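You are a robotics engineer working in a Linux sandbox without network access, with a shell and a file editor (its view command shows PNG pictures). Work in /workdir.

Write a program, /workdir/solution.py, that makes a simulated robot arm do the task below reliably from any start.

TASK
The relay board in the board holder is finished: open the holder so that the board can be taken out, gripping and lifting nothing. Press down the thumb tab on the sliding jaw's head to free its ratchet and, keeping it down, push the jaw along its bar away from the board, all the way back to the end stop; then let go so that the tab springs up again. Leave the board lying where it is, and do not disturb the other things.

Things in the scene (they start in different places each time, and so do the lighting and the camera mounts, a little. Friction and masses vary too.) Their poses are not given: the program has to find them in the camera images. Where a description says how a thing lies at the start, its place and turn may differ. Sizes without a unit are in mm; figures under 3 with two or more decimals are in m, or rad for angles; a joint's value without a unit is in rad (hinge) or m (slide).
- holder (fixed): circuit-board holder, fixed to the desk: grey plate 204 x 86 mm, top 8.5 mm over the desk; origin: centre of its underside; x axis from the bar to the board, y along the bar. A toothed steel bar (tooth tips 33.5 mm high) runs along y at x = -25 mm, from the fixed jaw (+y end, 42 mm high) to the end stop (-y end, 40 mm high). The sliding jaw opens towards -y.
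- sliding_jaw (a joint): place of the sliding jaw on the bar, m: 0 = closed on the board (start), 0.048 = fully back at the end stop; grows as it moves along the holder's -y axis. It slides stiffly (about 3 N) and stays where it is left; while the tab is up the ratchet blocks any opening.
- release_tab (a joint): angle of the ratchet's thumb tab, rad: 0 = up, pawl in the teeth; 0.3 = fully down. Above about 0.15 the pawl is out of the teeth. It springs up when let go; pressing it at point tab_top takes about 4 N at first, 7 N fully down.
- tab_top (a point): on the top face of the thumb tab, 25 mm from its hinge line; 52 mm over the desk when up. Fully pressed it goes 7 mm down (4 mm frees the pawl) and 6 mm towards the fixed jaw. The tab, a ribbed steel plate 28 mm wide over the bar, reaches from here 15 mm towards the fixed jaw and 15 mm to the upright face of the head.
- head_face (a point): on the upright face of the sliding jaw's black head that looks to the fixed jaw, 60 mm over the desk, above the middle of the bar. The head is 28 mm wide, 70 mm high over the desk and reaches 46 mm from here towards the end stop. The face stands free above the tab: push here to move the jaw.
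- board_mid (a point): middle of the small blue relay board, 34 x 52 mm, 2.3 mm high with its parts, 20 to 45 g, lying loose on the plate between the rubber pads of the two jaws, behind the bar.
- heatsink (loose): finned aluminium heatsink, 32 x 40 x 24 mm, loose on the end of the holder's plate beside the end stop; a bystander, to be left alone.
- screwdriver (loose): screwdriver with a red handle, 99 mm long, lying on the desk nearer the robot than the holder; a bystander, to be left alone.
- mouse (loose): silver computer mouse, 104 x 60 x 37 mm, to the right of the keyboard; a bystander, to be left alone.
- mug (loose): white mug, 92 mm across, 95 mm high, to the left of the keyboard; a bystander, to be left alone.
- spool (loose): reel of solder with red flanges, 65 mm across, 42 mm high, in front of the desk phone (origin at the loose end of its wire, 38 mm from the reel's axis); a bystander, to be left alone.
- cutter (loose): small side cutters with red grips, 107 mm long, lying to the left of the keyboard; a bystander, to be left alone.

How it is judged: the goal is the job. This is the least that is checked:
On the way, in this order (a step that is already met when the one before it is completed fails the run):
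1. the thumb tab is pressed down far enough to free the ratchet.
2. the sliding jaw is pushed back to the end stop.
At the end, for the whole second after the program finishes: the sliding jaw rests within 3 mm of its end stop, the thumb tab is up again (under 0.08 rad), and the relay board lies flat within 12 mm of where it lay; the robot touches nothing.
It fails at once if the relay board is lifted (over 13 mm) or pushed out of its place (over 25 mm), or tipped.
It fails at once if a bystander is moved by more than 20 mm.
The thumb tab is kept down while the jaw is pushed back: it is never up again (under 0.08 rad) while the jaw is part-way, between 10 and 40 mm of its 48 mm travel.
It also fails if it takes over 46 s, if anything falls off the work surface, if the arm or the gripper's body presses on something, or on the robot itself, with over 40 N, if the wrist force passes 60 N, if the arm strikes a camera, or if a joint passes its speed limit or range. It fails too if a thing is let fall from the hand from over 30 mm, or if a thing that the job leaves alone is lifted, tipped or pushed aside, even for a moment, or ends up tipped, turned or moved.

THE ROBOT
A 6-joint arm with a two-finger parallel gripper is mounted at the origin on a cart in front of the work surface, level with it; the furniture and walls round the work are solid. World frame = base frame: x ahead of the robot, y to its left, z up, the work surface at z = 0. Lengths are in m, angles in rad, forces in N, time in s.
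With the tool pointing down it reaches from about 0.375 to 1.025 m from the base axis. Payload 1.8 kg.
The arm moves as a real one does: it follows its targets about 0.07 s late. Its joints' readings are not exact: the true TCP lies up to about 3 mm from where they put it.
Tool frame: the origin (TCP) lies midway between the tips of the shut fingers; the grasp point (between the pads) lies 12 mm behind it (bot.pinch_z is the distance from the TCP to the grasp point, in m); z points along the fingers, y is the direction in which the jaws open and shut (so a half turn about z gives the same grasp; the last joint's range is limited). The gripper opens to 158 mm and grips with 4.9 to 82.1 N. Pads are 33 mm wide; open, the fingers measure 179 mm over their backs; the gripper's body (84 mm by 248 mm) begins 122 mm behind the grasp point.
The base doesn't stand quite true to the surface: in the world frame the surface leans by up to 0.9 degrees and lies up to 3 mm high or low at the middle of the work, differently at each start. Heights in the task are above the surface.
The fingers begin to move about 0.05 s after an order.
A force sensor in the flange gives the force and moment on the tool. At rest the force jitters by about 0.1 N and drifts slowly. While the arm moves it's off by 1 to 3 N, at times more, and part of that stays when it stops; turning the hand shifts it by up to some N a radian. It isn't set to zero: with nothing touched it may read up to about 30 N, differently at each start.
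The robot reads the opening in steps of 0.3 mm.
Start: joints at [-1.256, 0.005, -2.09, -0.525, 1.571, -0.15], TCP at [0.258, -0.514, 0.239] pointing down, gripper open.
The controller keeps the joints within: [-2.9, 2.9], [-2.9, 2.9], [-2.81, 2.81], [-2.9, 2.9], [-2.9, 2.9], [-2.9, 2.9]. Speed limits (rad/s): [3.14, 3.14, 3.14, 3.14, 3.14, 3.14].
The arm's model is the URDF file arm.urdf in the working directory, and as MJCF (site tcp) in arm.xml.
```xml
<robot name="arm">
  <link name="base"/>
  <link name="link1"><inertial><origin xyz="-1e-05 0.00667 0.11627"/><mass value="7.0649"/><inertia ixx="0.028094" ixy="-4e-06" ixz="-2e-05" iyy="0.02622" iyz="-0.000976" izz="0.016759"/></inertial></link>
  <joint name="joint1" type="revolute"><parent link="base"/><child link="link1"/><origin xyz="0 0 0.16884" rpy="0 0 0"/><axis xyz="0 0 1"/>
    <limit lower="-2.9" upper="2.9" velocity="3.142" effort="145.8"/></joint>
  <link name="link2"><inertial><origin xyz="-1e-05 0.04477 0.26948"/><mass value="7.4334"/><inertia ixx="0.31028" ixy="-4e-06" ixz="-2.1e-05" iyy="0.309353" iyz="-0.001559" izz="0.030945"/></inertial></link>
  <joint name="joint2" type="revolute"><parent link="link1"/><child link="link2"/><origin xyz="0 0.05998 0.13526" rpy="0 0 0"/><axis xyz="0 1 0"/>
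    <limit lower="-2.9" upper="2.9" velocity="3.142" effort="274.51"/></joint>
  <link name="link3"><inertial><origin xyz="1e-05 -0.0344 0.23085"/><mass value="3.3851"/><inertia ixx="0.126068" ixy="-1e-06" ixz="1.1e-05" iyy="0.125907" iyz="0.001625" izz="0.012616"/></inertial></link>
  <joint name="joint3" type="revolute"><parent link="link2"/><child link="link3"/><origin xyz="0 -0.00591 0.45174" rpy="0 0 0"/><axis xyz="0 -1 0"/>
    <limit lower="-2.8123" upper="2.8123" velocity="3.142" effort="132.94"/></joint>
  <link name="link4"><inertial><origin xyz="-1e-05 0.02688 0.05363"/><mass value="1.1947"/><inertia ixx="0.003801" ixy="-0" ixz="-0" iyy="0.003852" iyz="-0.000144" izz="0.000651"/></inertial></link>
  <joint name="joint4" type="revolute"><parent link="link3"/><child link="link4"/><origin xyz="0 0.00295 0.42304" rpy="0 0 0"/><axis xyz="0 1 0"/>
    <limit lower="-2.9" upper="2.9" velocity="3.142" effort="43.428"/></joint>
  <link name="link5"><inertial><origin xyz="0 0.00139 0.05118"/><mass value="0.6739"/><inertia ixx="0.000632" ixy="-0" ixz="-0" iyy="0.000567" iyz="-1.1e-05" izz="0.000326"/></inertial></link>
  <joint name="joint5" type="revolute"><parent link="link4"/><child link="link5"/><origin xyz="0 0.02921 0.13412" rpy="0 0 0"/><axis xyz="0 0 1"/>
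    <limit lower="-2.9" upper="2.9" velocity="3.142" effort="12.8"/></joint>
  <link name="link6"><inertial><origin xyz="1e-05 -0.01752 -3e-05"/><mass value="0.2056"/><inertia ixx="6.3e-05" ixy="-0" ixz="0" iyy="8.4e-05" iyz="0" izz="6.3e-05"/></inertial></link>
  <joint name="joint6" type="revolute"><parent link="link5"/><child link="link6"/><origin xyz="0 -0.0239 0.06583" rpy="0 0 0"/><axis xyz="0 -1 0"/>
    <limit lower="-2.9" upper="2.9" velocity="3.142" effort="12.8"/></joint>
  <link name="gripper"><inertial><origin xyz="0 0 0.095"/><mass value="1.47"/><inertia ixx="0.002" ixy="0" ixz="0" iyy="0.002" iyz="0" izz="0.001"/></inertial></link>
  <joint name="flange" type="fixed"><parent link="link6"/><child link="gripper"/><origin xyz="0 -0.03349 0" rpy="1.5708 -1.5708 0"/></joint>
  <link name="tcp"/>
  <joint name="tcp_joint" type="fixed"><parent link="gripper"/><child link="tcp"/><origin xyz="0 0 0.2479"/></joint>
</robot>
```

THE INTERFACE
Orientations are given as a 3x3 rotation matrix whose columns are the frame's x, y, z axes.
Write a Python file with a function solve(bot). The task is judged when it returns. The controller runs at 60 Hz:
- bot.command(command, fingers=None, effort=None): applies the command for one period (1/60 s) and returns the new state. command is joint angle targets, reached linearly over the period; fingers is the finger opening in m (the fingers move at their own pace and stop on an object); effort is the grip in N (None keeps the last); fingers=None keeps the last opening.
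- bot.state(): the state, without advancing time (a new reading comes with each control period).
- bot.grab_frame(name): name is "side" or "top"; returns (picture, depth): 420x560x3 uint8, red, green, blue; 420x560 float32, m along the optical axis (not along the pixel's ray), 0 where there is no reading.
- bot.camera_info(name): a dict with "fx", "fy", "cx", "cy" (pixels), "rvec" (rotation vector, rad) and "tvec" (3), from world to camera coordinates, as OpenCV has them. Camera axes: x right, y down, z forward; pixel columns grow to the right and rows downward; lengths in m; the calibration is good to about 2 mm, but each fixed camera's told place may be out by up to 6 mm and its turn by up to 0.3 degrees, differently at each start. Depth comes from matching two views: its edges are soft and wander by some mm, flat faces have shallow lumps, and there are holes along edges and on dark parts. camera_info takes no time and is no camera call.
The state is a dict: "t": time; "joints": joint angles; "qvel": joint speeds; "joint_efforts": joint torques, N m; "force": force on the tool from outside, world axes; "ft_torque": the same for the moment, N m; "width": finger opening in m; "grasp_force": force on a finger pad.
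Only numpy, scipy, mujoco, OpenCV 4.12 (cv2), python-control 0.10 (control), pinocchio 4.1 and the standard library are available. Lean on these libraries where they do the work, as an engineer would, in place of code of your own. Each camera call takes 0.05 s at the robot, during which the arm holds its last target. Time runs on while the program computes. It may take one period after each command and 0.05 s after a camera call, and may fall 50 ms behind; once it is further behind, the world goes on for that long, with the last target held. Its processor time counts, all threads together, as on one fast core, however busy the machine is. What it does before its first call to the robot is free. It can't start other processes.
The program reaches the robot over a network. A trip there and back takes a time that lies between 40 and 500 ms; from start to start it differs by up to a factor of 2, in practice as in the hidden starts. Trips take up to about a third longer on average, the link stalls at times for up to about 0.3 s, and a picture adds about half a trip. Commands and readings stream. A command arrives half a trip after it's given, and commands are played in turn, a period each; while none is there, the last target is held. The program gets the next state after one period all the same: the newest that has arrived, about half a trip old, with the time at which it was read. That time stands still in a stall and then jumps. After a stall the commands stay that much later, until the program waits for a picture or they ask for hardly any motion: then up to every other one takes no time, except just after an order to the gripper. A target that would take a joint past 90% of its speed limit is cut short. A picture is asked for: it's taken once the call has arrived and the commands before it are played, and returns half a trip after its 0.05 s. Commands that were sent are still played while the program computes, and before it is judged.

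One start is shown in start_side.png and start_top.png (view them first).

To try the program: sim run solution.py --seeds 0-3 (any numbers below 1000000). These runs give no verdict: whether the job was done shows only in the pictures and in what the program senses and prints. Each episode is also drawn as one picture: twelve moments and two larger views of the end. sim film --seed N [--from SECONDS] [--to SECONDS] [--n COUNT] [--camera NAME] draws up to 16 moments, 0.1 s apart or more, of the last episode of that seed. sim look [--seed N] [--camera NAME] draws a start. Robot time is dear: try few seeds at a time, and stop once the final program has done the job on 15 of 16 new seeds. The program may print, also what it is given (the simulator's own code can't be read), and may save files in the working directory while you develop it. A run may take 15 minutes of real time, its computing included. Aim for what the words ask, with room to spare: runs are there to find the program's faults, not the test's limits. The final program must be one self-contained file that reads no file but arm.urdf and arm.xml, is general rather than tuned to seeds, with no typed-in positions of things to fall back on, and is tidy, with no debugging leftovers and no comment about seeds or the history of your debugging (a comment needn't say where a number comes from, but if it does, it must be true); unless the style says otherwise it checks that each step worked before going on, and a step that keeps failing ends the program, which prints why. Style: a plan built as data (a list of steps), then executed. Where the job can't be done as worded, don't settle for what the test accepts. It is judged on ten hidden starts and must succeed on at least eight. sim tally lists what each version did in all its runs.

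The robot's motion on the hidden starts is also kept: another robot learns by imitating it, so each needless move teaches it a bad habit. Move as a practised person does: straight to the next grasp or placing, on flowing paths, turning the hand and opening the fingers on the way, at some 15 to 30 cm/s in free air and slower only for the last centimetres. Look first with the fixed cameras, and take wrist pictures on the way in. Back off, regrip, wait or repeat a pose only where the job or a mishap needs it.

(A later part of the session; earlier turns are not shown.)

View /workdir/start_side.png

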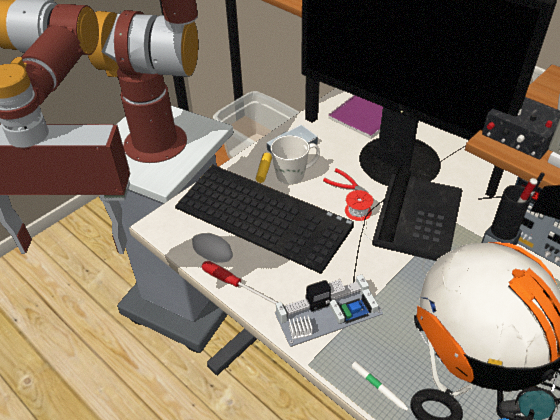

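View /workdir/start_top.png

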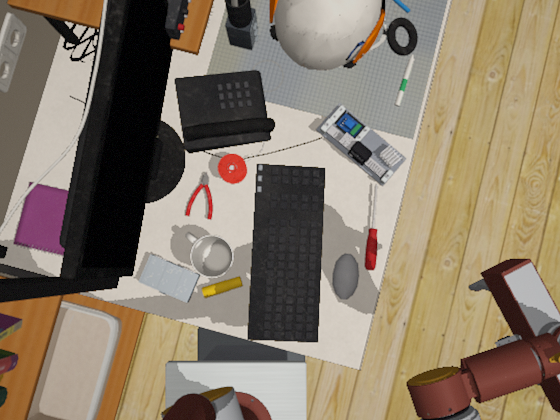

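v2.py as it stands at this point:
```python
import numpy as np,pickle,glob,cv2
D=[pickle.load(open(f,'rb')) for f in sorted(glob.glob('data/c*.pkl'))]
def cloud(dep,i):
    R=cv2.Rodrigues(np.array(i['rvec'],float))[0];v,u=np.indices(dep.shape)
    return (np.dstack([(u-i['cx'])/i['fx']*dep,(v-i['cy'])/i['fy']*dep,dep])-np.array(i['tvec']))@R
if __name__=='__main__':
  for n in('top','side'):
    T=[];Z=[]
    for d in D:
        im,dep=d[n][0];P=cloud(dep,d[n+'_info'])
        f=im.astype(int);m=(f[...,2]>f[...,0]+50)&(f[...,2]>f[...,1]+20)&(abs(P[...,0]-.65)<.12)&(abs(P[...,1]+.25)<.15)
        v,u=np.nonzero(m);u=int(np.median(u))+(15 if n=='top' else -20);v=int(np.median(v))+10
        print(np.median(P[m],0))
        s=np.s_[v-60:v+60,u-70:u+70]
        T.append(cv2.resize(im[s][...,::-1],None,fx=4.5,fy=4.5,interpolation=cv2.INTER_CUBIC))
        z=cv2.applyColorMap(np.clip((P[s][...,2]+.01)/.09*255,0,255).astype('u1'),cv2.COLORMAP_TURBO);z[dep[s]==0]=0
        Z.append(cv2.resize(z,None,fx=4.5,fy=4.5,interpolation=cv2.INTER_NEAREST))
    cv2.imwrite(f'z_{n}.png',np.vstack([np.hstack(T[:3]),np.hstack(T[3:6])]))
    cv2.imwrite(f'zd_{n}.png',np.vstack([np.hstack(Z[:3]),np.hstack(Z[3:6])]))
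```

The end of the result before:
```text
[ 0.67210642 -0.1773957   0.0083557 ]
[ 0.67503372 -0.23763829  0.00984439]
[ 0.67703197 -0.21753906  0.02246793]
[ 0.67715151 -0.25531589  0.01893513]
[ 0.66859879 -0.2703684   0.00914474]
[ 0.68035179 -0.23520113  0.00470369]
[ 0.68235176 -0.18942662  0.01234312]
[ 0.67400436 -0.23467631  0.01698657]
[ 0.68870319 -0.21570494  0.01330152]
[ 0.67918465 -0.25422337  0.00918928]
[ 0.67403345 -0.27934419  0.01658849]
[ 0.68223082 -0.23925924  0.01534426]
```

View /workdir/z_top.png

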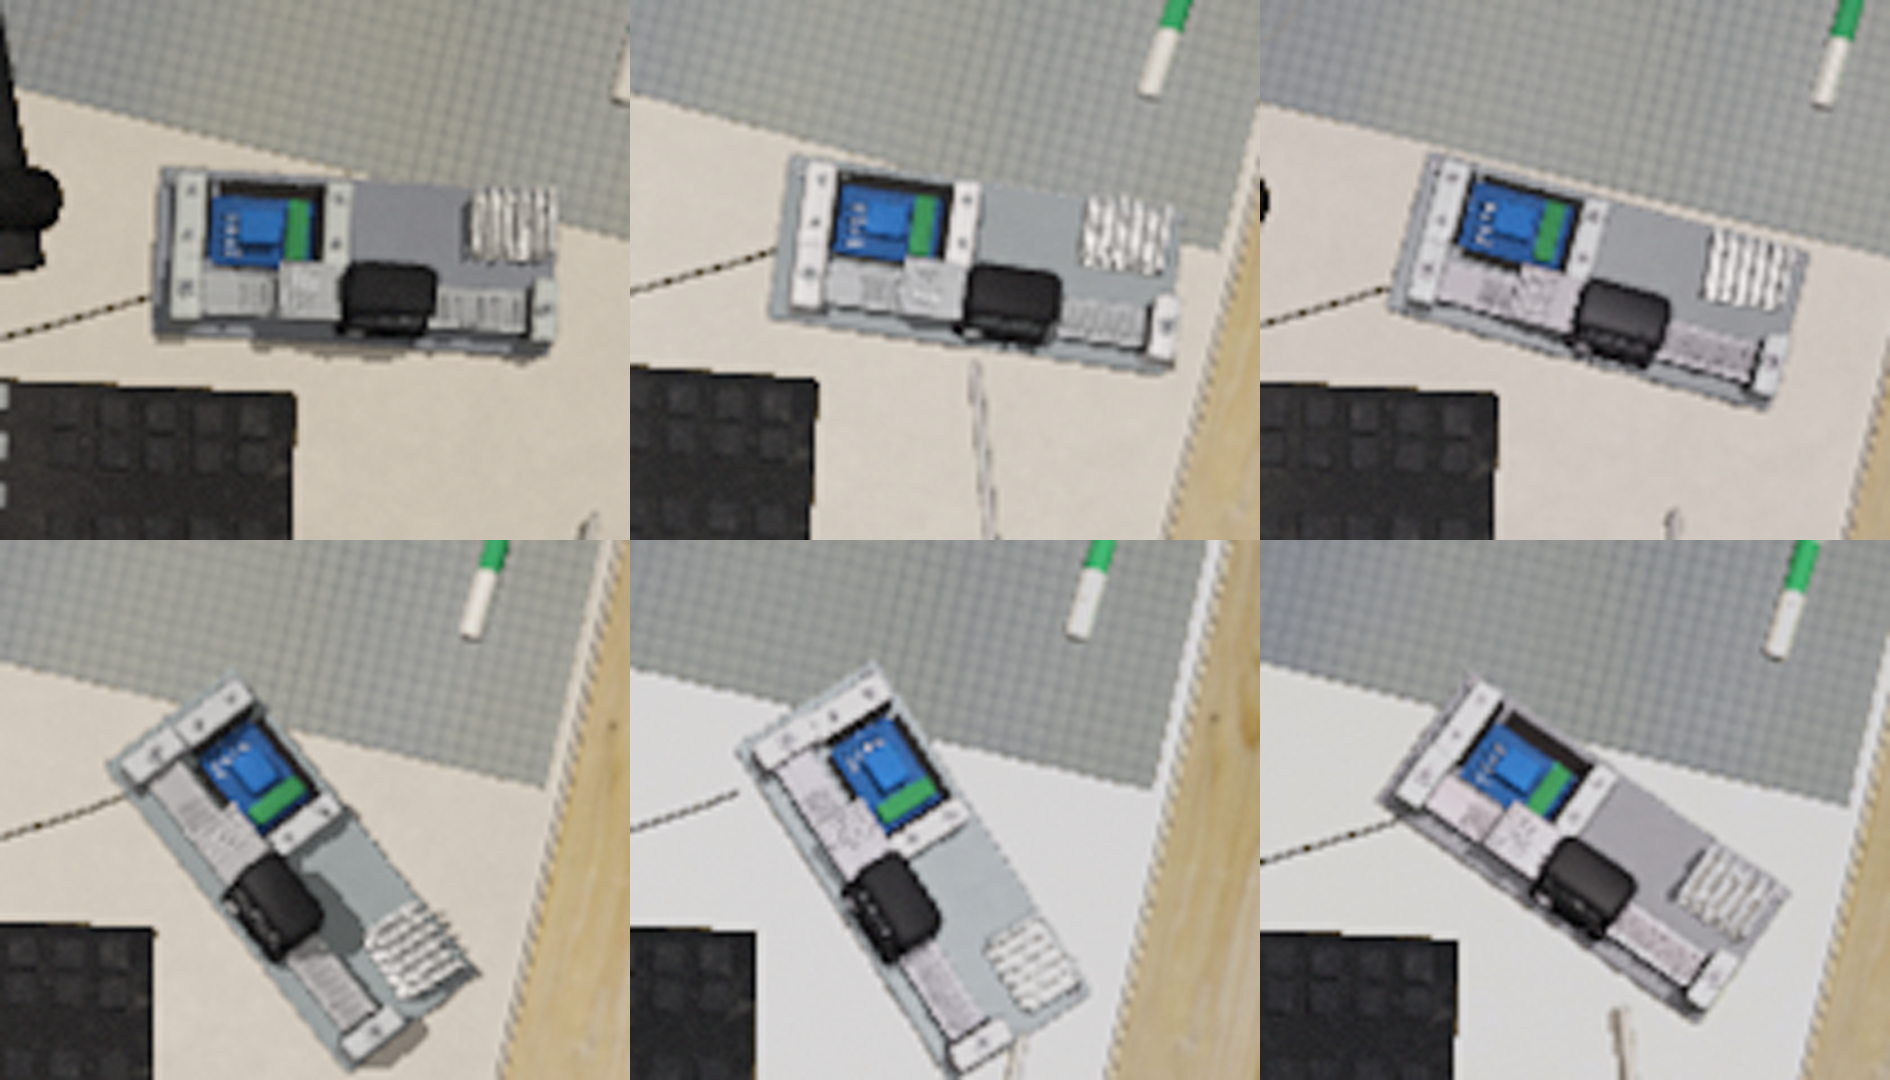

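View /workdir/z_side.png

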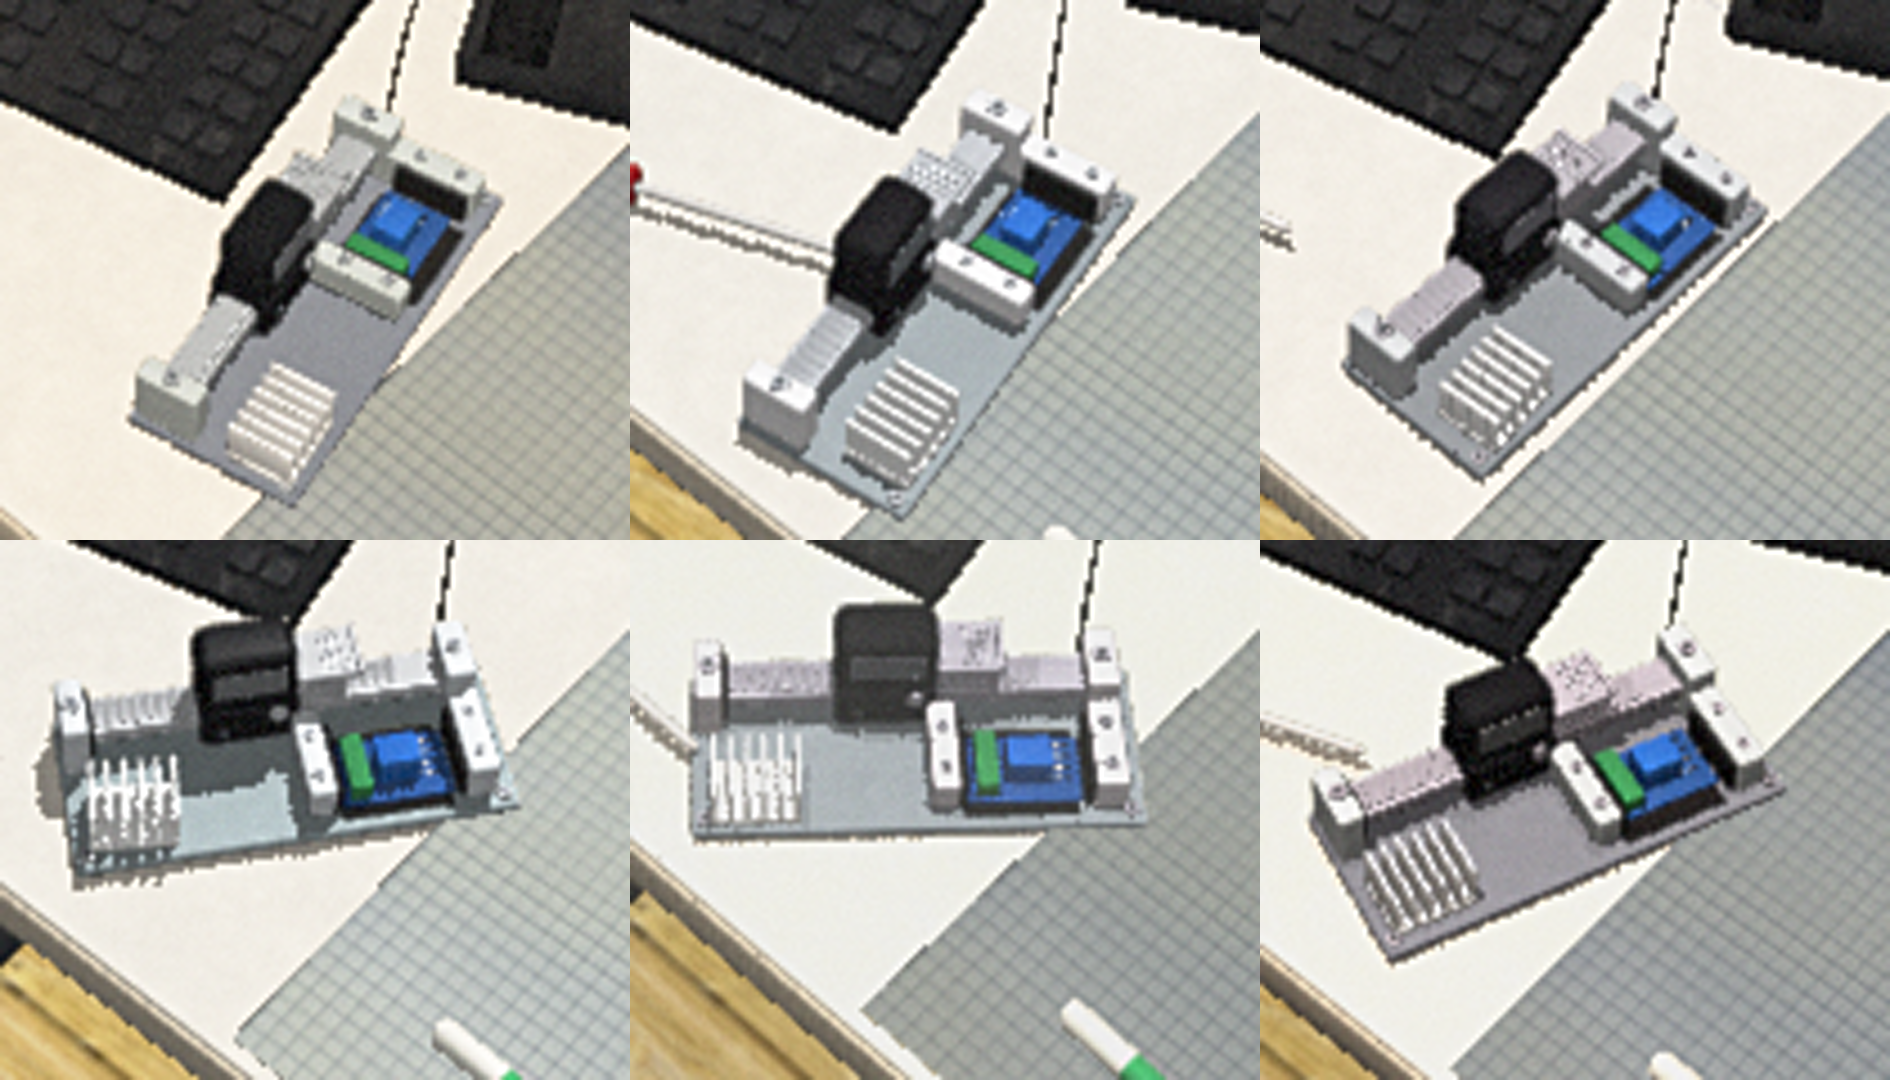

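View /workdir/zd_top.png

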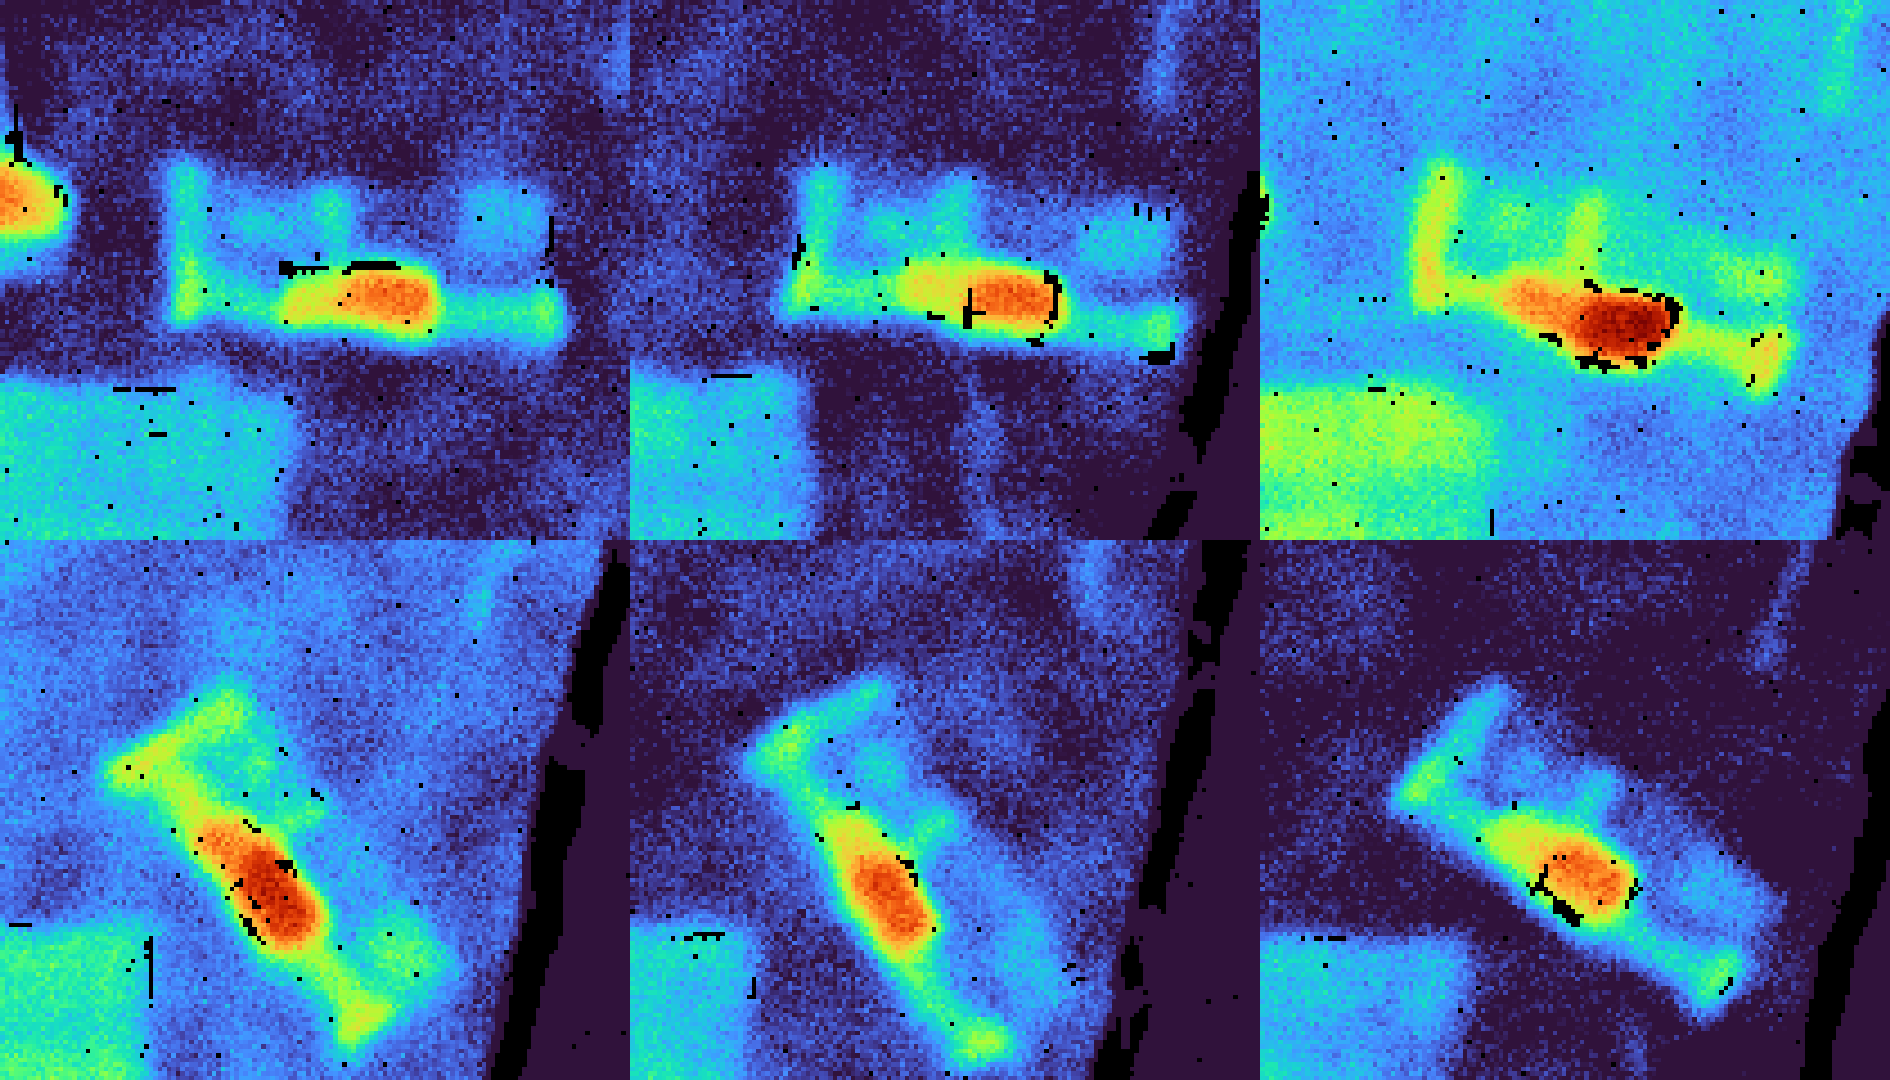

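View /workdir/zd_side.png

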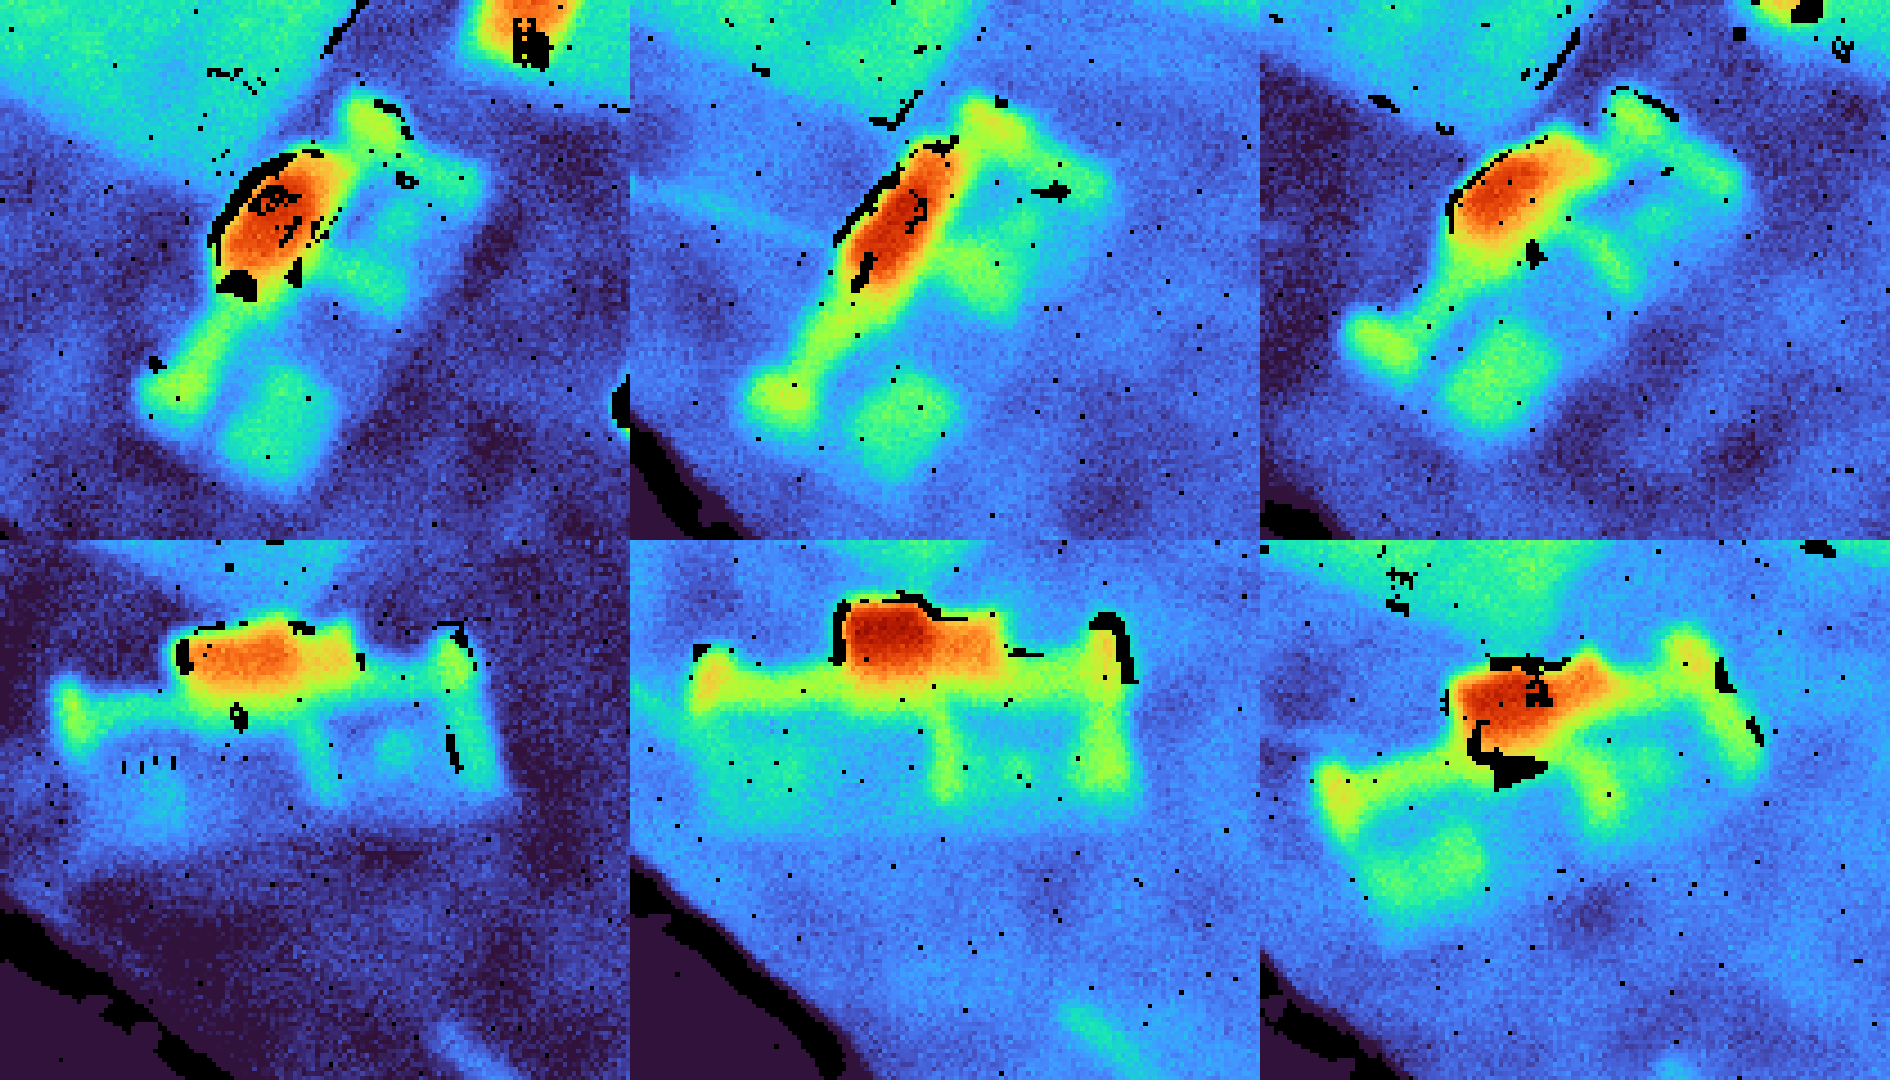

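```bash
cd /workdir; cat > vis.py <<'E'
import cv2
import numpy as np
from scipy import ndimage, optimize

BAR_X = -0.025
FACE_Y = 0.007
# (x0, x1, y0, y1, z0, z1), mm
BOXES = np.array([
    (-43, 43, -102, 102, 0, 8.5),     # plate
    (-40, -10, 78, 92, 8.5, 42),      # fixed jaw post
    (-10, 40, 78, 92, 8.5, 30),       # fixed jaw arm
    (-40, -10, -99, -87, 8.5, 40),    # end stop
    (-35, -15, -87, 78, 20, 33.5),    # bar
    (-39, -11, -39, 7, 15, 70),       # head
    (-39, -11, 7, 37, 49, 52),        # tab
    (-10, 40, 4, 16, 10, 30),         # sliding jaw arm
]) * 1e-3

def rot_z(a):
    c, s = np.cos(a), np.sin(a)
    return np.array([[c, -s, 0], [s, c, 0], [0, 0, 1]])

class View:
    def __init__(self, frame, info):
        self.rgb, self.depth = frame
        self.R = cv2.Rodrigues(np.asarray(info["rvec"], float))[0]
        self.eye = -self.R.T @ np.asarray(info["tvec"], float).ravel()
        self.f = np.array([info["fx"], info["fy"]])
        self.c = np.array([info["cx"], info["cy"]])
    def project(self, p):
        q = (p - self.eye) @ self.R.T
        return q[..., :2] / q[..., 2:] * self.f + self.c
    def rays(self, uv):
        xy = (np.asarray(uv, float) - self.c) / self.f
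        return np.concatenate([xy, np.ones_like(xy[..., :1])], -1) @ self.R
    def at_height(self, uv, z):
        r = self.rays(uv)
        return self.eye + r * (z - self.eye[2]) / r[..., 2:]
    def heights(self):
        v, u = np.indices(self.depth.shape)
        z = self.eye[2] + self.rays(np.dstack([u, v]))[..., 2] * self.depth
        return np.where(self.depth > 0, z, np.nan)

def blobs(mask, lo, hi):
    n, lab, st, cen = cv2.connectedComponentsWithStats(mask.astype(np.uint8))
    return [(cen[k], lab == k) for k in range(1, n) if lo <= st[k, cv2.CC_STAT_AREA] <= hi]

def guesses(view):
    z = view.heights()
    hsv = cv2.cvtColor(view.rgb, cv2.COLOR_RGB2HSV)
    blue = cv2.inRange(hsv, (95, 120, 50), (125, 255, 255))
    blue = cv2.morphologyEx(blue, cv2.MORPH_CLOSE, np.ones((3, 3)))
    out = []
    for uv, m in blobs(blue, 80, 700):
        zb = np.nanmedian(z[m])
        if not abs(zb - 0.015) < 0.04: continue
        board = view.at_height(uv, 0.018)
        dark = (hsv[..., 2] < 95) & ~(z < zb + 0.03)
        dark = cv2.morphologyEx(dark.astype(np.uint8), cv2.MORPH_OPEN, np.ones((5, 5)))
        for uvh, mh in blobs(dark, 120, 700):
            head = view.at_height(uvh, 0.06)
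            d = board - head
            if 0.05 < np.hypot(*d[:2]) < 0.1:
                yaw = np.arctan2(d[1], d[0]) - np.arctan2(0.066, 0.038)
                o = head - rot_z(yaw) @ [BAR_X, FACE_Y - 0.023, 0]
                out.append(np.array([o[0], o[1], yaw]))
    return out

def edges(boxes, eye, counts=None):
    P, T = [], []
    for b in boxes:
        lim = b.reshape(3, 2)
        for ax in range(3):
            i, j = [k for k in range(3) if k != ax]
            for a in lim[i]:
                for c in lim[j]:
                    n = int((lim[ax, 1] - lim[ax, 0]) / 0.004)
                    if n < 2: continue
                    p = np.zeros((n - 1, 3)); p[:, ax] = np.linspace(*lim[ax], n + 1)[1:-1]; p[:, i] = a; p[:, j] = c
                    P.append(p); T.append(np.tile(np.eye(3)[ax], (n - 1, 1)))
    P, T = np.vstack(P), np.vstack(T)
    d = eye - P
    t0 = (boxes[:, None, 0::2] + 3e-4 - P) / d; t1 = (boxes[:, None, 1::2] - 3e-4 - P) / d
    near, far = np.minimum(t0, t1).max(-1), np.maximum(t0, t1).min(-1)
    vis = ~((near < far) & (far > 0)).any(0)
    return P[vis], T[vis]

def place(p, pose):
    return p @ rot_z(pose[2]).T + [pose[0], pose[1], 0]

def fit(view, pose, boxes=BOXES):
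    P, T = edges(boxes, rot_z(pose[2]).T @ (view.eye - [pose[0], pose[1], 0]))
    uv = view.project(place(P, pose))
    t = view.project(place(P + 1e-3 * T, pose)) - uv
    n = t[:, ::-1] * [1, -1] / np.linalg.norm(t, axis=1, keepdims=True)
    g = cv2.GaussianBlur(np.sqrt(view.rgb.astype(np.float32).mean(2)), (0, 0), 0.7)
    gx, gy = cv2.Sobel(g, -1, 1, 0, scale=1 / 8), cv2.Sobel(g, -1, 0, 1, scale=1 / 8)
    def score(uv):
        uv = uv.astype(np.float32).reshape(-1, len(P), 2)
        a, b = (cv2.remap(k, uv, None, cv2.INTER_LINEAR) for k in (gx, gy))
        across, along = np.abs(a * n[:, 0] + b * n[:, 1]), np.abs(a * n[:, 1] - b * n[:, 0])
        return (np.tanh(across) - np.tanh(along)).mean(1)
    for span, turn, k in ((0.016, 0.12, 13), (0.003, 0.024, 7), (0.001, 0.008, 7)):
        best = []
        s = np.linspace(-span, span, k)
        shifts = np.array([(x, y, 0) for x in s for y in s])
        o = np.array([pose[0], pose[1], 0.03])
        duv = view.project(o + shifts) - view.project(o)
        for dy in np.linspace(-turn, turn, k):
            sc = score(view.project(place(P, pose + [0, 0, dy])) + duv[:, None])
            best.append((sc.max(), pose + shifts[sc.argmax()] + [0, 0, dy]))
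        q, pose = max(best, key=lambda b: b[0])
    return pose, q
E
cat > t1.py <<'E'
from vis import *
from v2 import D
import time
rows={'top':[],'side':[]}
for d in D:
    V={n:View(d[n][0],d[n+'_info']) for n in rows}
    t=time.time();G=guesses(V['top']);print(G)
    p=G[0]
    for n in rows:
        p,q=fit(V[n],p);print('  ',n,p.round(4),round(q,3),round(time.time()-t,3))
        v=V[n];c=v.project(np.array([p[0],p[1],.03])).astype(int)-[62,50]
        im=cv2.resize(v.rgb[c[1]:c[1]+100,c[0]:c[0]+124,::-1],None,fx=5,fy=5,interpolation=cv2.INTER_CUBIC)
        P,T=edges(BOXES,rot_z(p[2]).T@(v.eye-[p[0],p[1],0]))
        for u in (v.project(place(P,p))-c+.5)*5-.5: cv2.circle(im,tuple(u.round().astype(int)),1,(0,0,255),-1)
        rows[n].append(im)
for n,T in rows.items(): cv2.imwrite(f'z_{n}.png',np.vstack([np.hstack(T[:3]),np.hstack(T[3:6])]))
E
python3 t1.py
```

View /workdir/z_top.png

View /workdir/z_side.png

```text
[array([ 0.65439504, -0.22557073, -0.04987404])]
   top [ 0.6557 -0.2296 -0.0792] 0.448 0.137
   side [ 0.6651 -0.2439 -0.0765] 0.398 0.231
[array([ 0.65504383, -0.28497661, -0.11016809])]
   top [ 0.656  -0.287  -0.1422] 0.398 0.131
   side [ 0.6524 -0.2856 -0.1235] 0.347 0.226
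[array([ 0.64620161, -0.26333905, -0.34716993])]
   top [ 0.6505 -0.2623 -0.2765] 0.393 0.112
   side [ 0.6559 -0.2637 -0.2738] 0.414 0.203
[array([ 0.62867699, -0.27370155, -0.93010608])]
   top [ 0.6273 -0.276  -0.9394] 0.371 0.126
   side [ 0.6283 -0.2747 -0.9208] 0.36 0.222
[array([ 0.61817669, -0.28225594, -1.04700693])]
   top [ 0.6155 -0.2843 -1.0297] 0.346 0.128
   side [ 0.6212 -0.2883 -1.047 ] 0.37 0.235
[array([ 0.63930413, -0.26753353, -0.59776165])]
   top [ 0.6383 -0.2709 -0.6378] 0.408 0.119
   side [ 0.6413 -0.2759 -0.6324] 0.394 0.218
```

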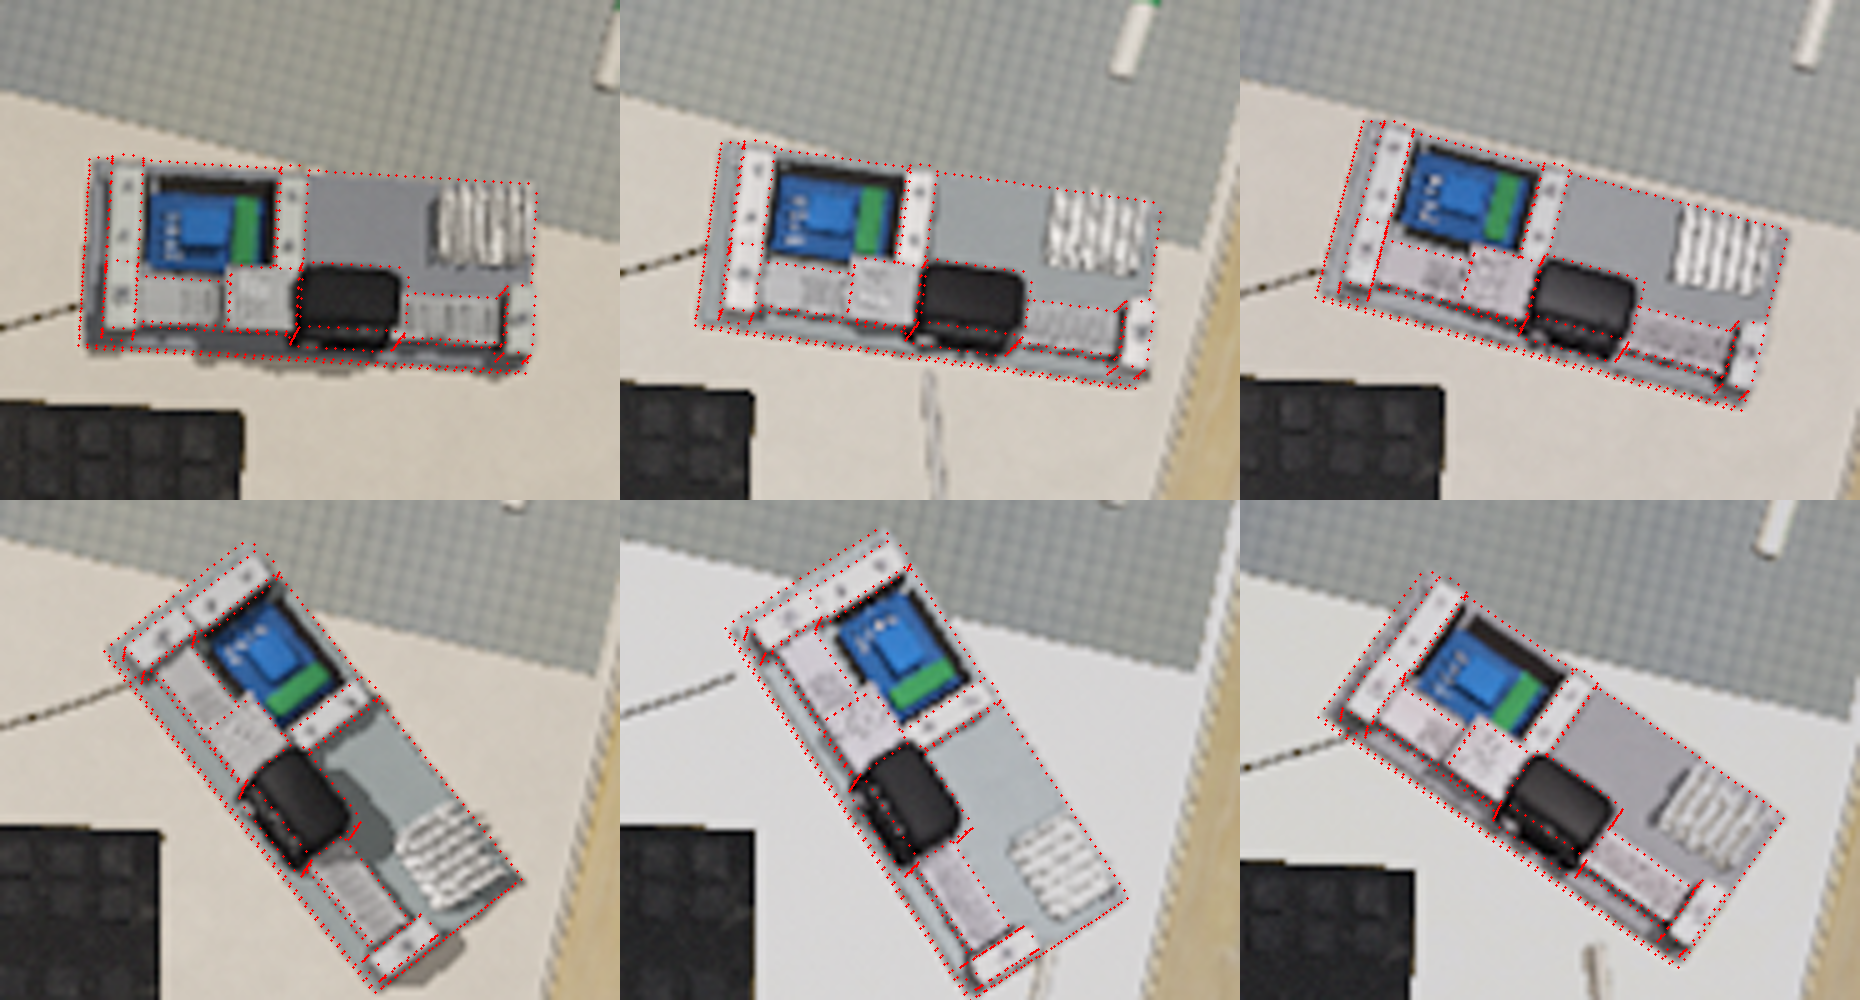

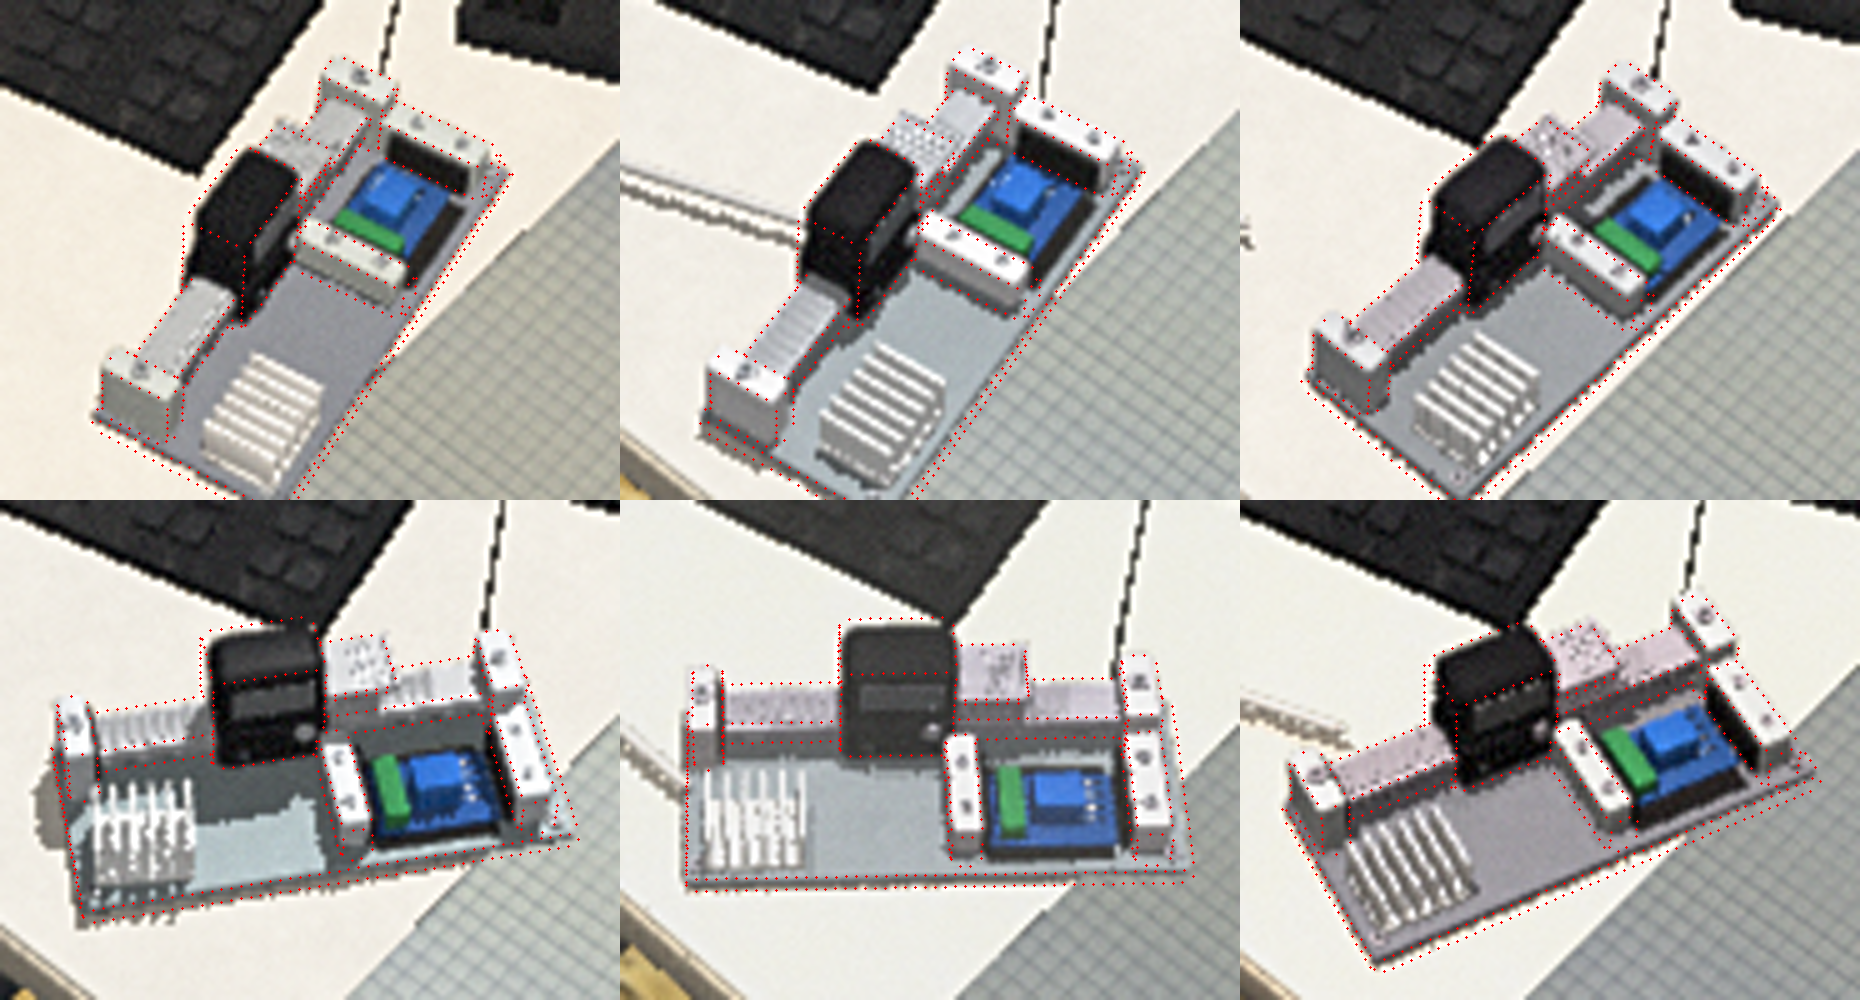

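```bash
cd /workdir; cat > t2.py <<'E'
from vis import *
from v2 import D,cloud
S=[]
for d in D:
    V={n:View(d[n][0],d[n+'_info']) for n in('top','side')}
    p=guesses(V['top'])[0]
    for n in V:
        p,q=fit(V[n],p)
        g = cv2.GaussianBlur(np.sqrt(V[n].rgb.astype(np.float32).mean(2)), (0, 0), 0.7)
        S.append([V[n],p,cv2.Sobel(g, -1, 1, 0, scale=1 / 8), cv2.Sobel(g, -1, 0, 1, scale=1 / 8)])
    P=cloud(d['top'][0][1],d['top_info']);L=(P-[p[0],p[1],0])@rot_z(p[2])
    for zz in(.1,.17):
        m=(P[...,2]>zz)&(d['top'][0][1]>0)&(P[...,0]>.5)
        dx=np.maximum(abs(L[m][:,0]+.025)-.042,0);dy=np.maximum(abs(L[m][:,1]-.01)-.124-.03,0)
        r=np.hypot(dx,dy);k=np.argsort(r)[5];print('clear',zz,r[k].round(3),P[m][k].round(3))
def tot(B):
    s=0
    for view,pose,gx,gy in S:
        P, T = edges(B, rot_z(pose[2]).T @ (view.eye - [pose[0], pose[1], 0]))
        uv = view.project(place(P, pose));t = view.project(place(P + 1e-3 * T, pose)) - uv
        n = t[:, ::-1] * [1, -1] / np.linalg.norm(t, axis=1, keepdims=True)
        a, b = (cv2.remap(k, uv.astype('f4')[None], None, cv2.INTER_LINEAR)[0] for k in (gx, gy))
        s+=(np.tanh(np.abs(a * n[:, 0] + b * n[:, 1]))-np.tanh(np.abs(a * n[:, 1] - b * n[:, 0]))).mean()
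    return s/len(S)
B=BOXES.copy()
fixed={(0,0),(0,1),(0,2),(0,3),(0,5),(1,5),(3,5),(4,5),(6,5),(1,4),(2,4),(3,4),(4,2),(4,3)}
for it in range(3):
    for i in range(len(B)):
        for j in range(6):
            if (i,j) in fixed: continue
            c=[]
            for dl in(-1.5,-.75,0,.75,1.5):
                C=B.copy();C[i,j]+=dl*1e-3;c.append((tot(C),dl))
            B[i,j]+=max(c)[1]*1e-3
    for s in S: s[1]=fit(s[0],s[1],B)[0]
    print(tot(B))
np.set_printoptions(suppress=True);print(B*1e3);print(np.array([s[1] for s in S]).round(4))
E
python3 t2.py
```

```text
clear 0.1 0.116 [ 0.803 -0.185  0.113]
clear 0.17 0.149 [ 0.835 -0.2    0.173]
clear 0.1 0.131 [ 0.811 -0.204  0.126]
clear 0.17 0.16 [ 0.838 -0.223  0.17 ]
clear 0.1 0.102 [ 0.804 -0.177  0.112]
clear 0.17 0.118 [ 0.82  -0.179  0.171]
clear 0.1 0.04 [ 0.809 -0.192  0.112]
clear 0.17 0.061 [ 0.83  -0.188  0.17 ]
clear 0.1 0.029 [ 0.8   -0.212  0.115]
clear 0.17 0.063 [ 0.834 -0.212  0.17 ]
clear 0.1 0.06 [ 0.808 -0.174  0.115]
clear 0.17 0.093 [ 0.842 -0.177  0.171]
0.42744949815178807
0.43942085032783745
0.4483816096948883
[[ -43.     43.   -102.    102.      3.      8.5 ]
 [ -40.     -9.25   78.     91.25    8.5    42.  ]
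 [ -10.     35.5    78.75   92.      8.5    30.  ]
 [ -40.    -10.75 -100.5   -88.5     8.5    40.  ]
 [ -32.75  -12.75  -87.     78.     22.25   33.5 ]
 [ -36.    -11.    -39.75    7.75   14.25   69.25]
 [ -36.    -11.     10.     38.5    50.5    52.  ]
 [ -10.     35.5     5.5    16.75   12.25   30.75]]
[[ 0.6537 -0.2299 -0.0845]
 [ 0.6644 -0.2446 -0.0845]
 [ 0.655  -0.2873 -0.1448]
 [ 0.652  -0.2853 -0.1262]
 [ 0.6502 -0.263  -0.2792]
 [ 0.6565 -0.2643 -0.2738]
 [ 0.627  -0.275  -0.9421]
 [ 0.628  -0.2754 -0.9234]
 [ 0.6158 -0.2839 -1.0323]
 [ 0.6202 -0.2889 -1.0417]
 [ 0.6383 -0.2715 -0.6378]
 [ 0.641  -0.2765 -0.6244]]
```

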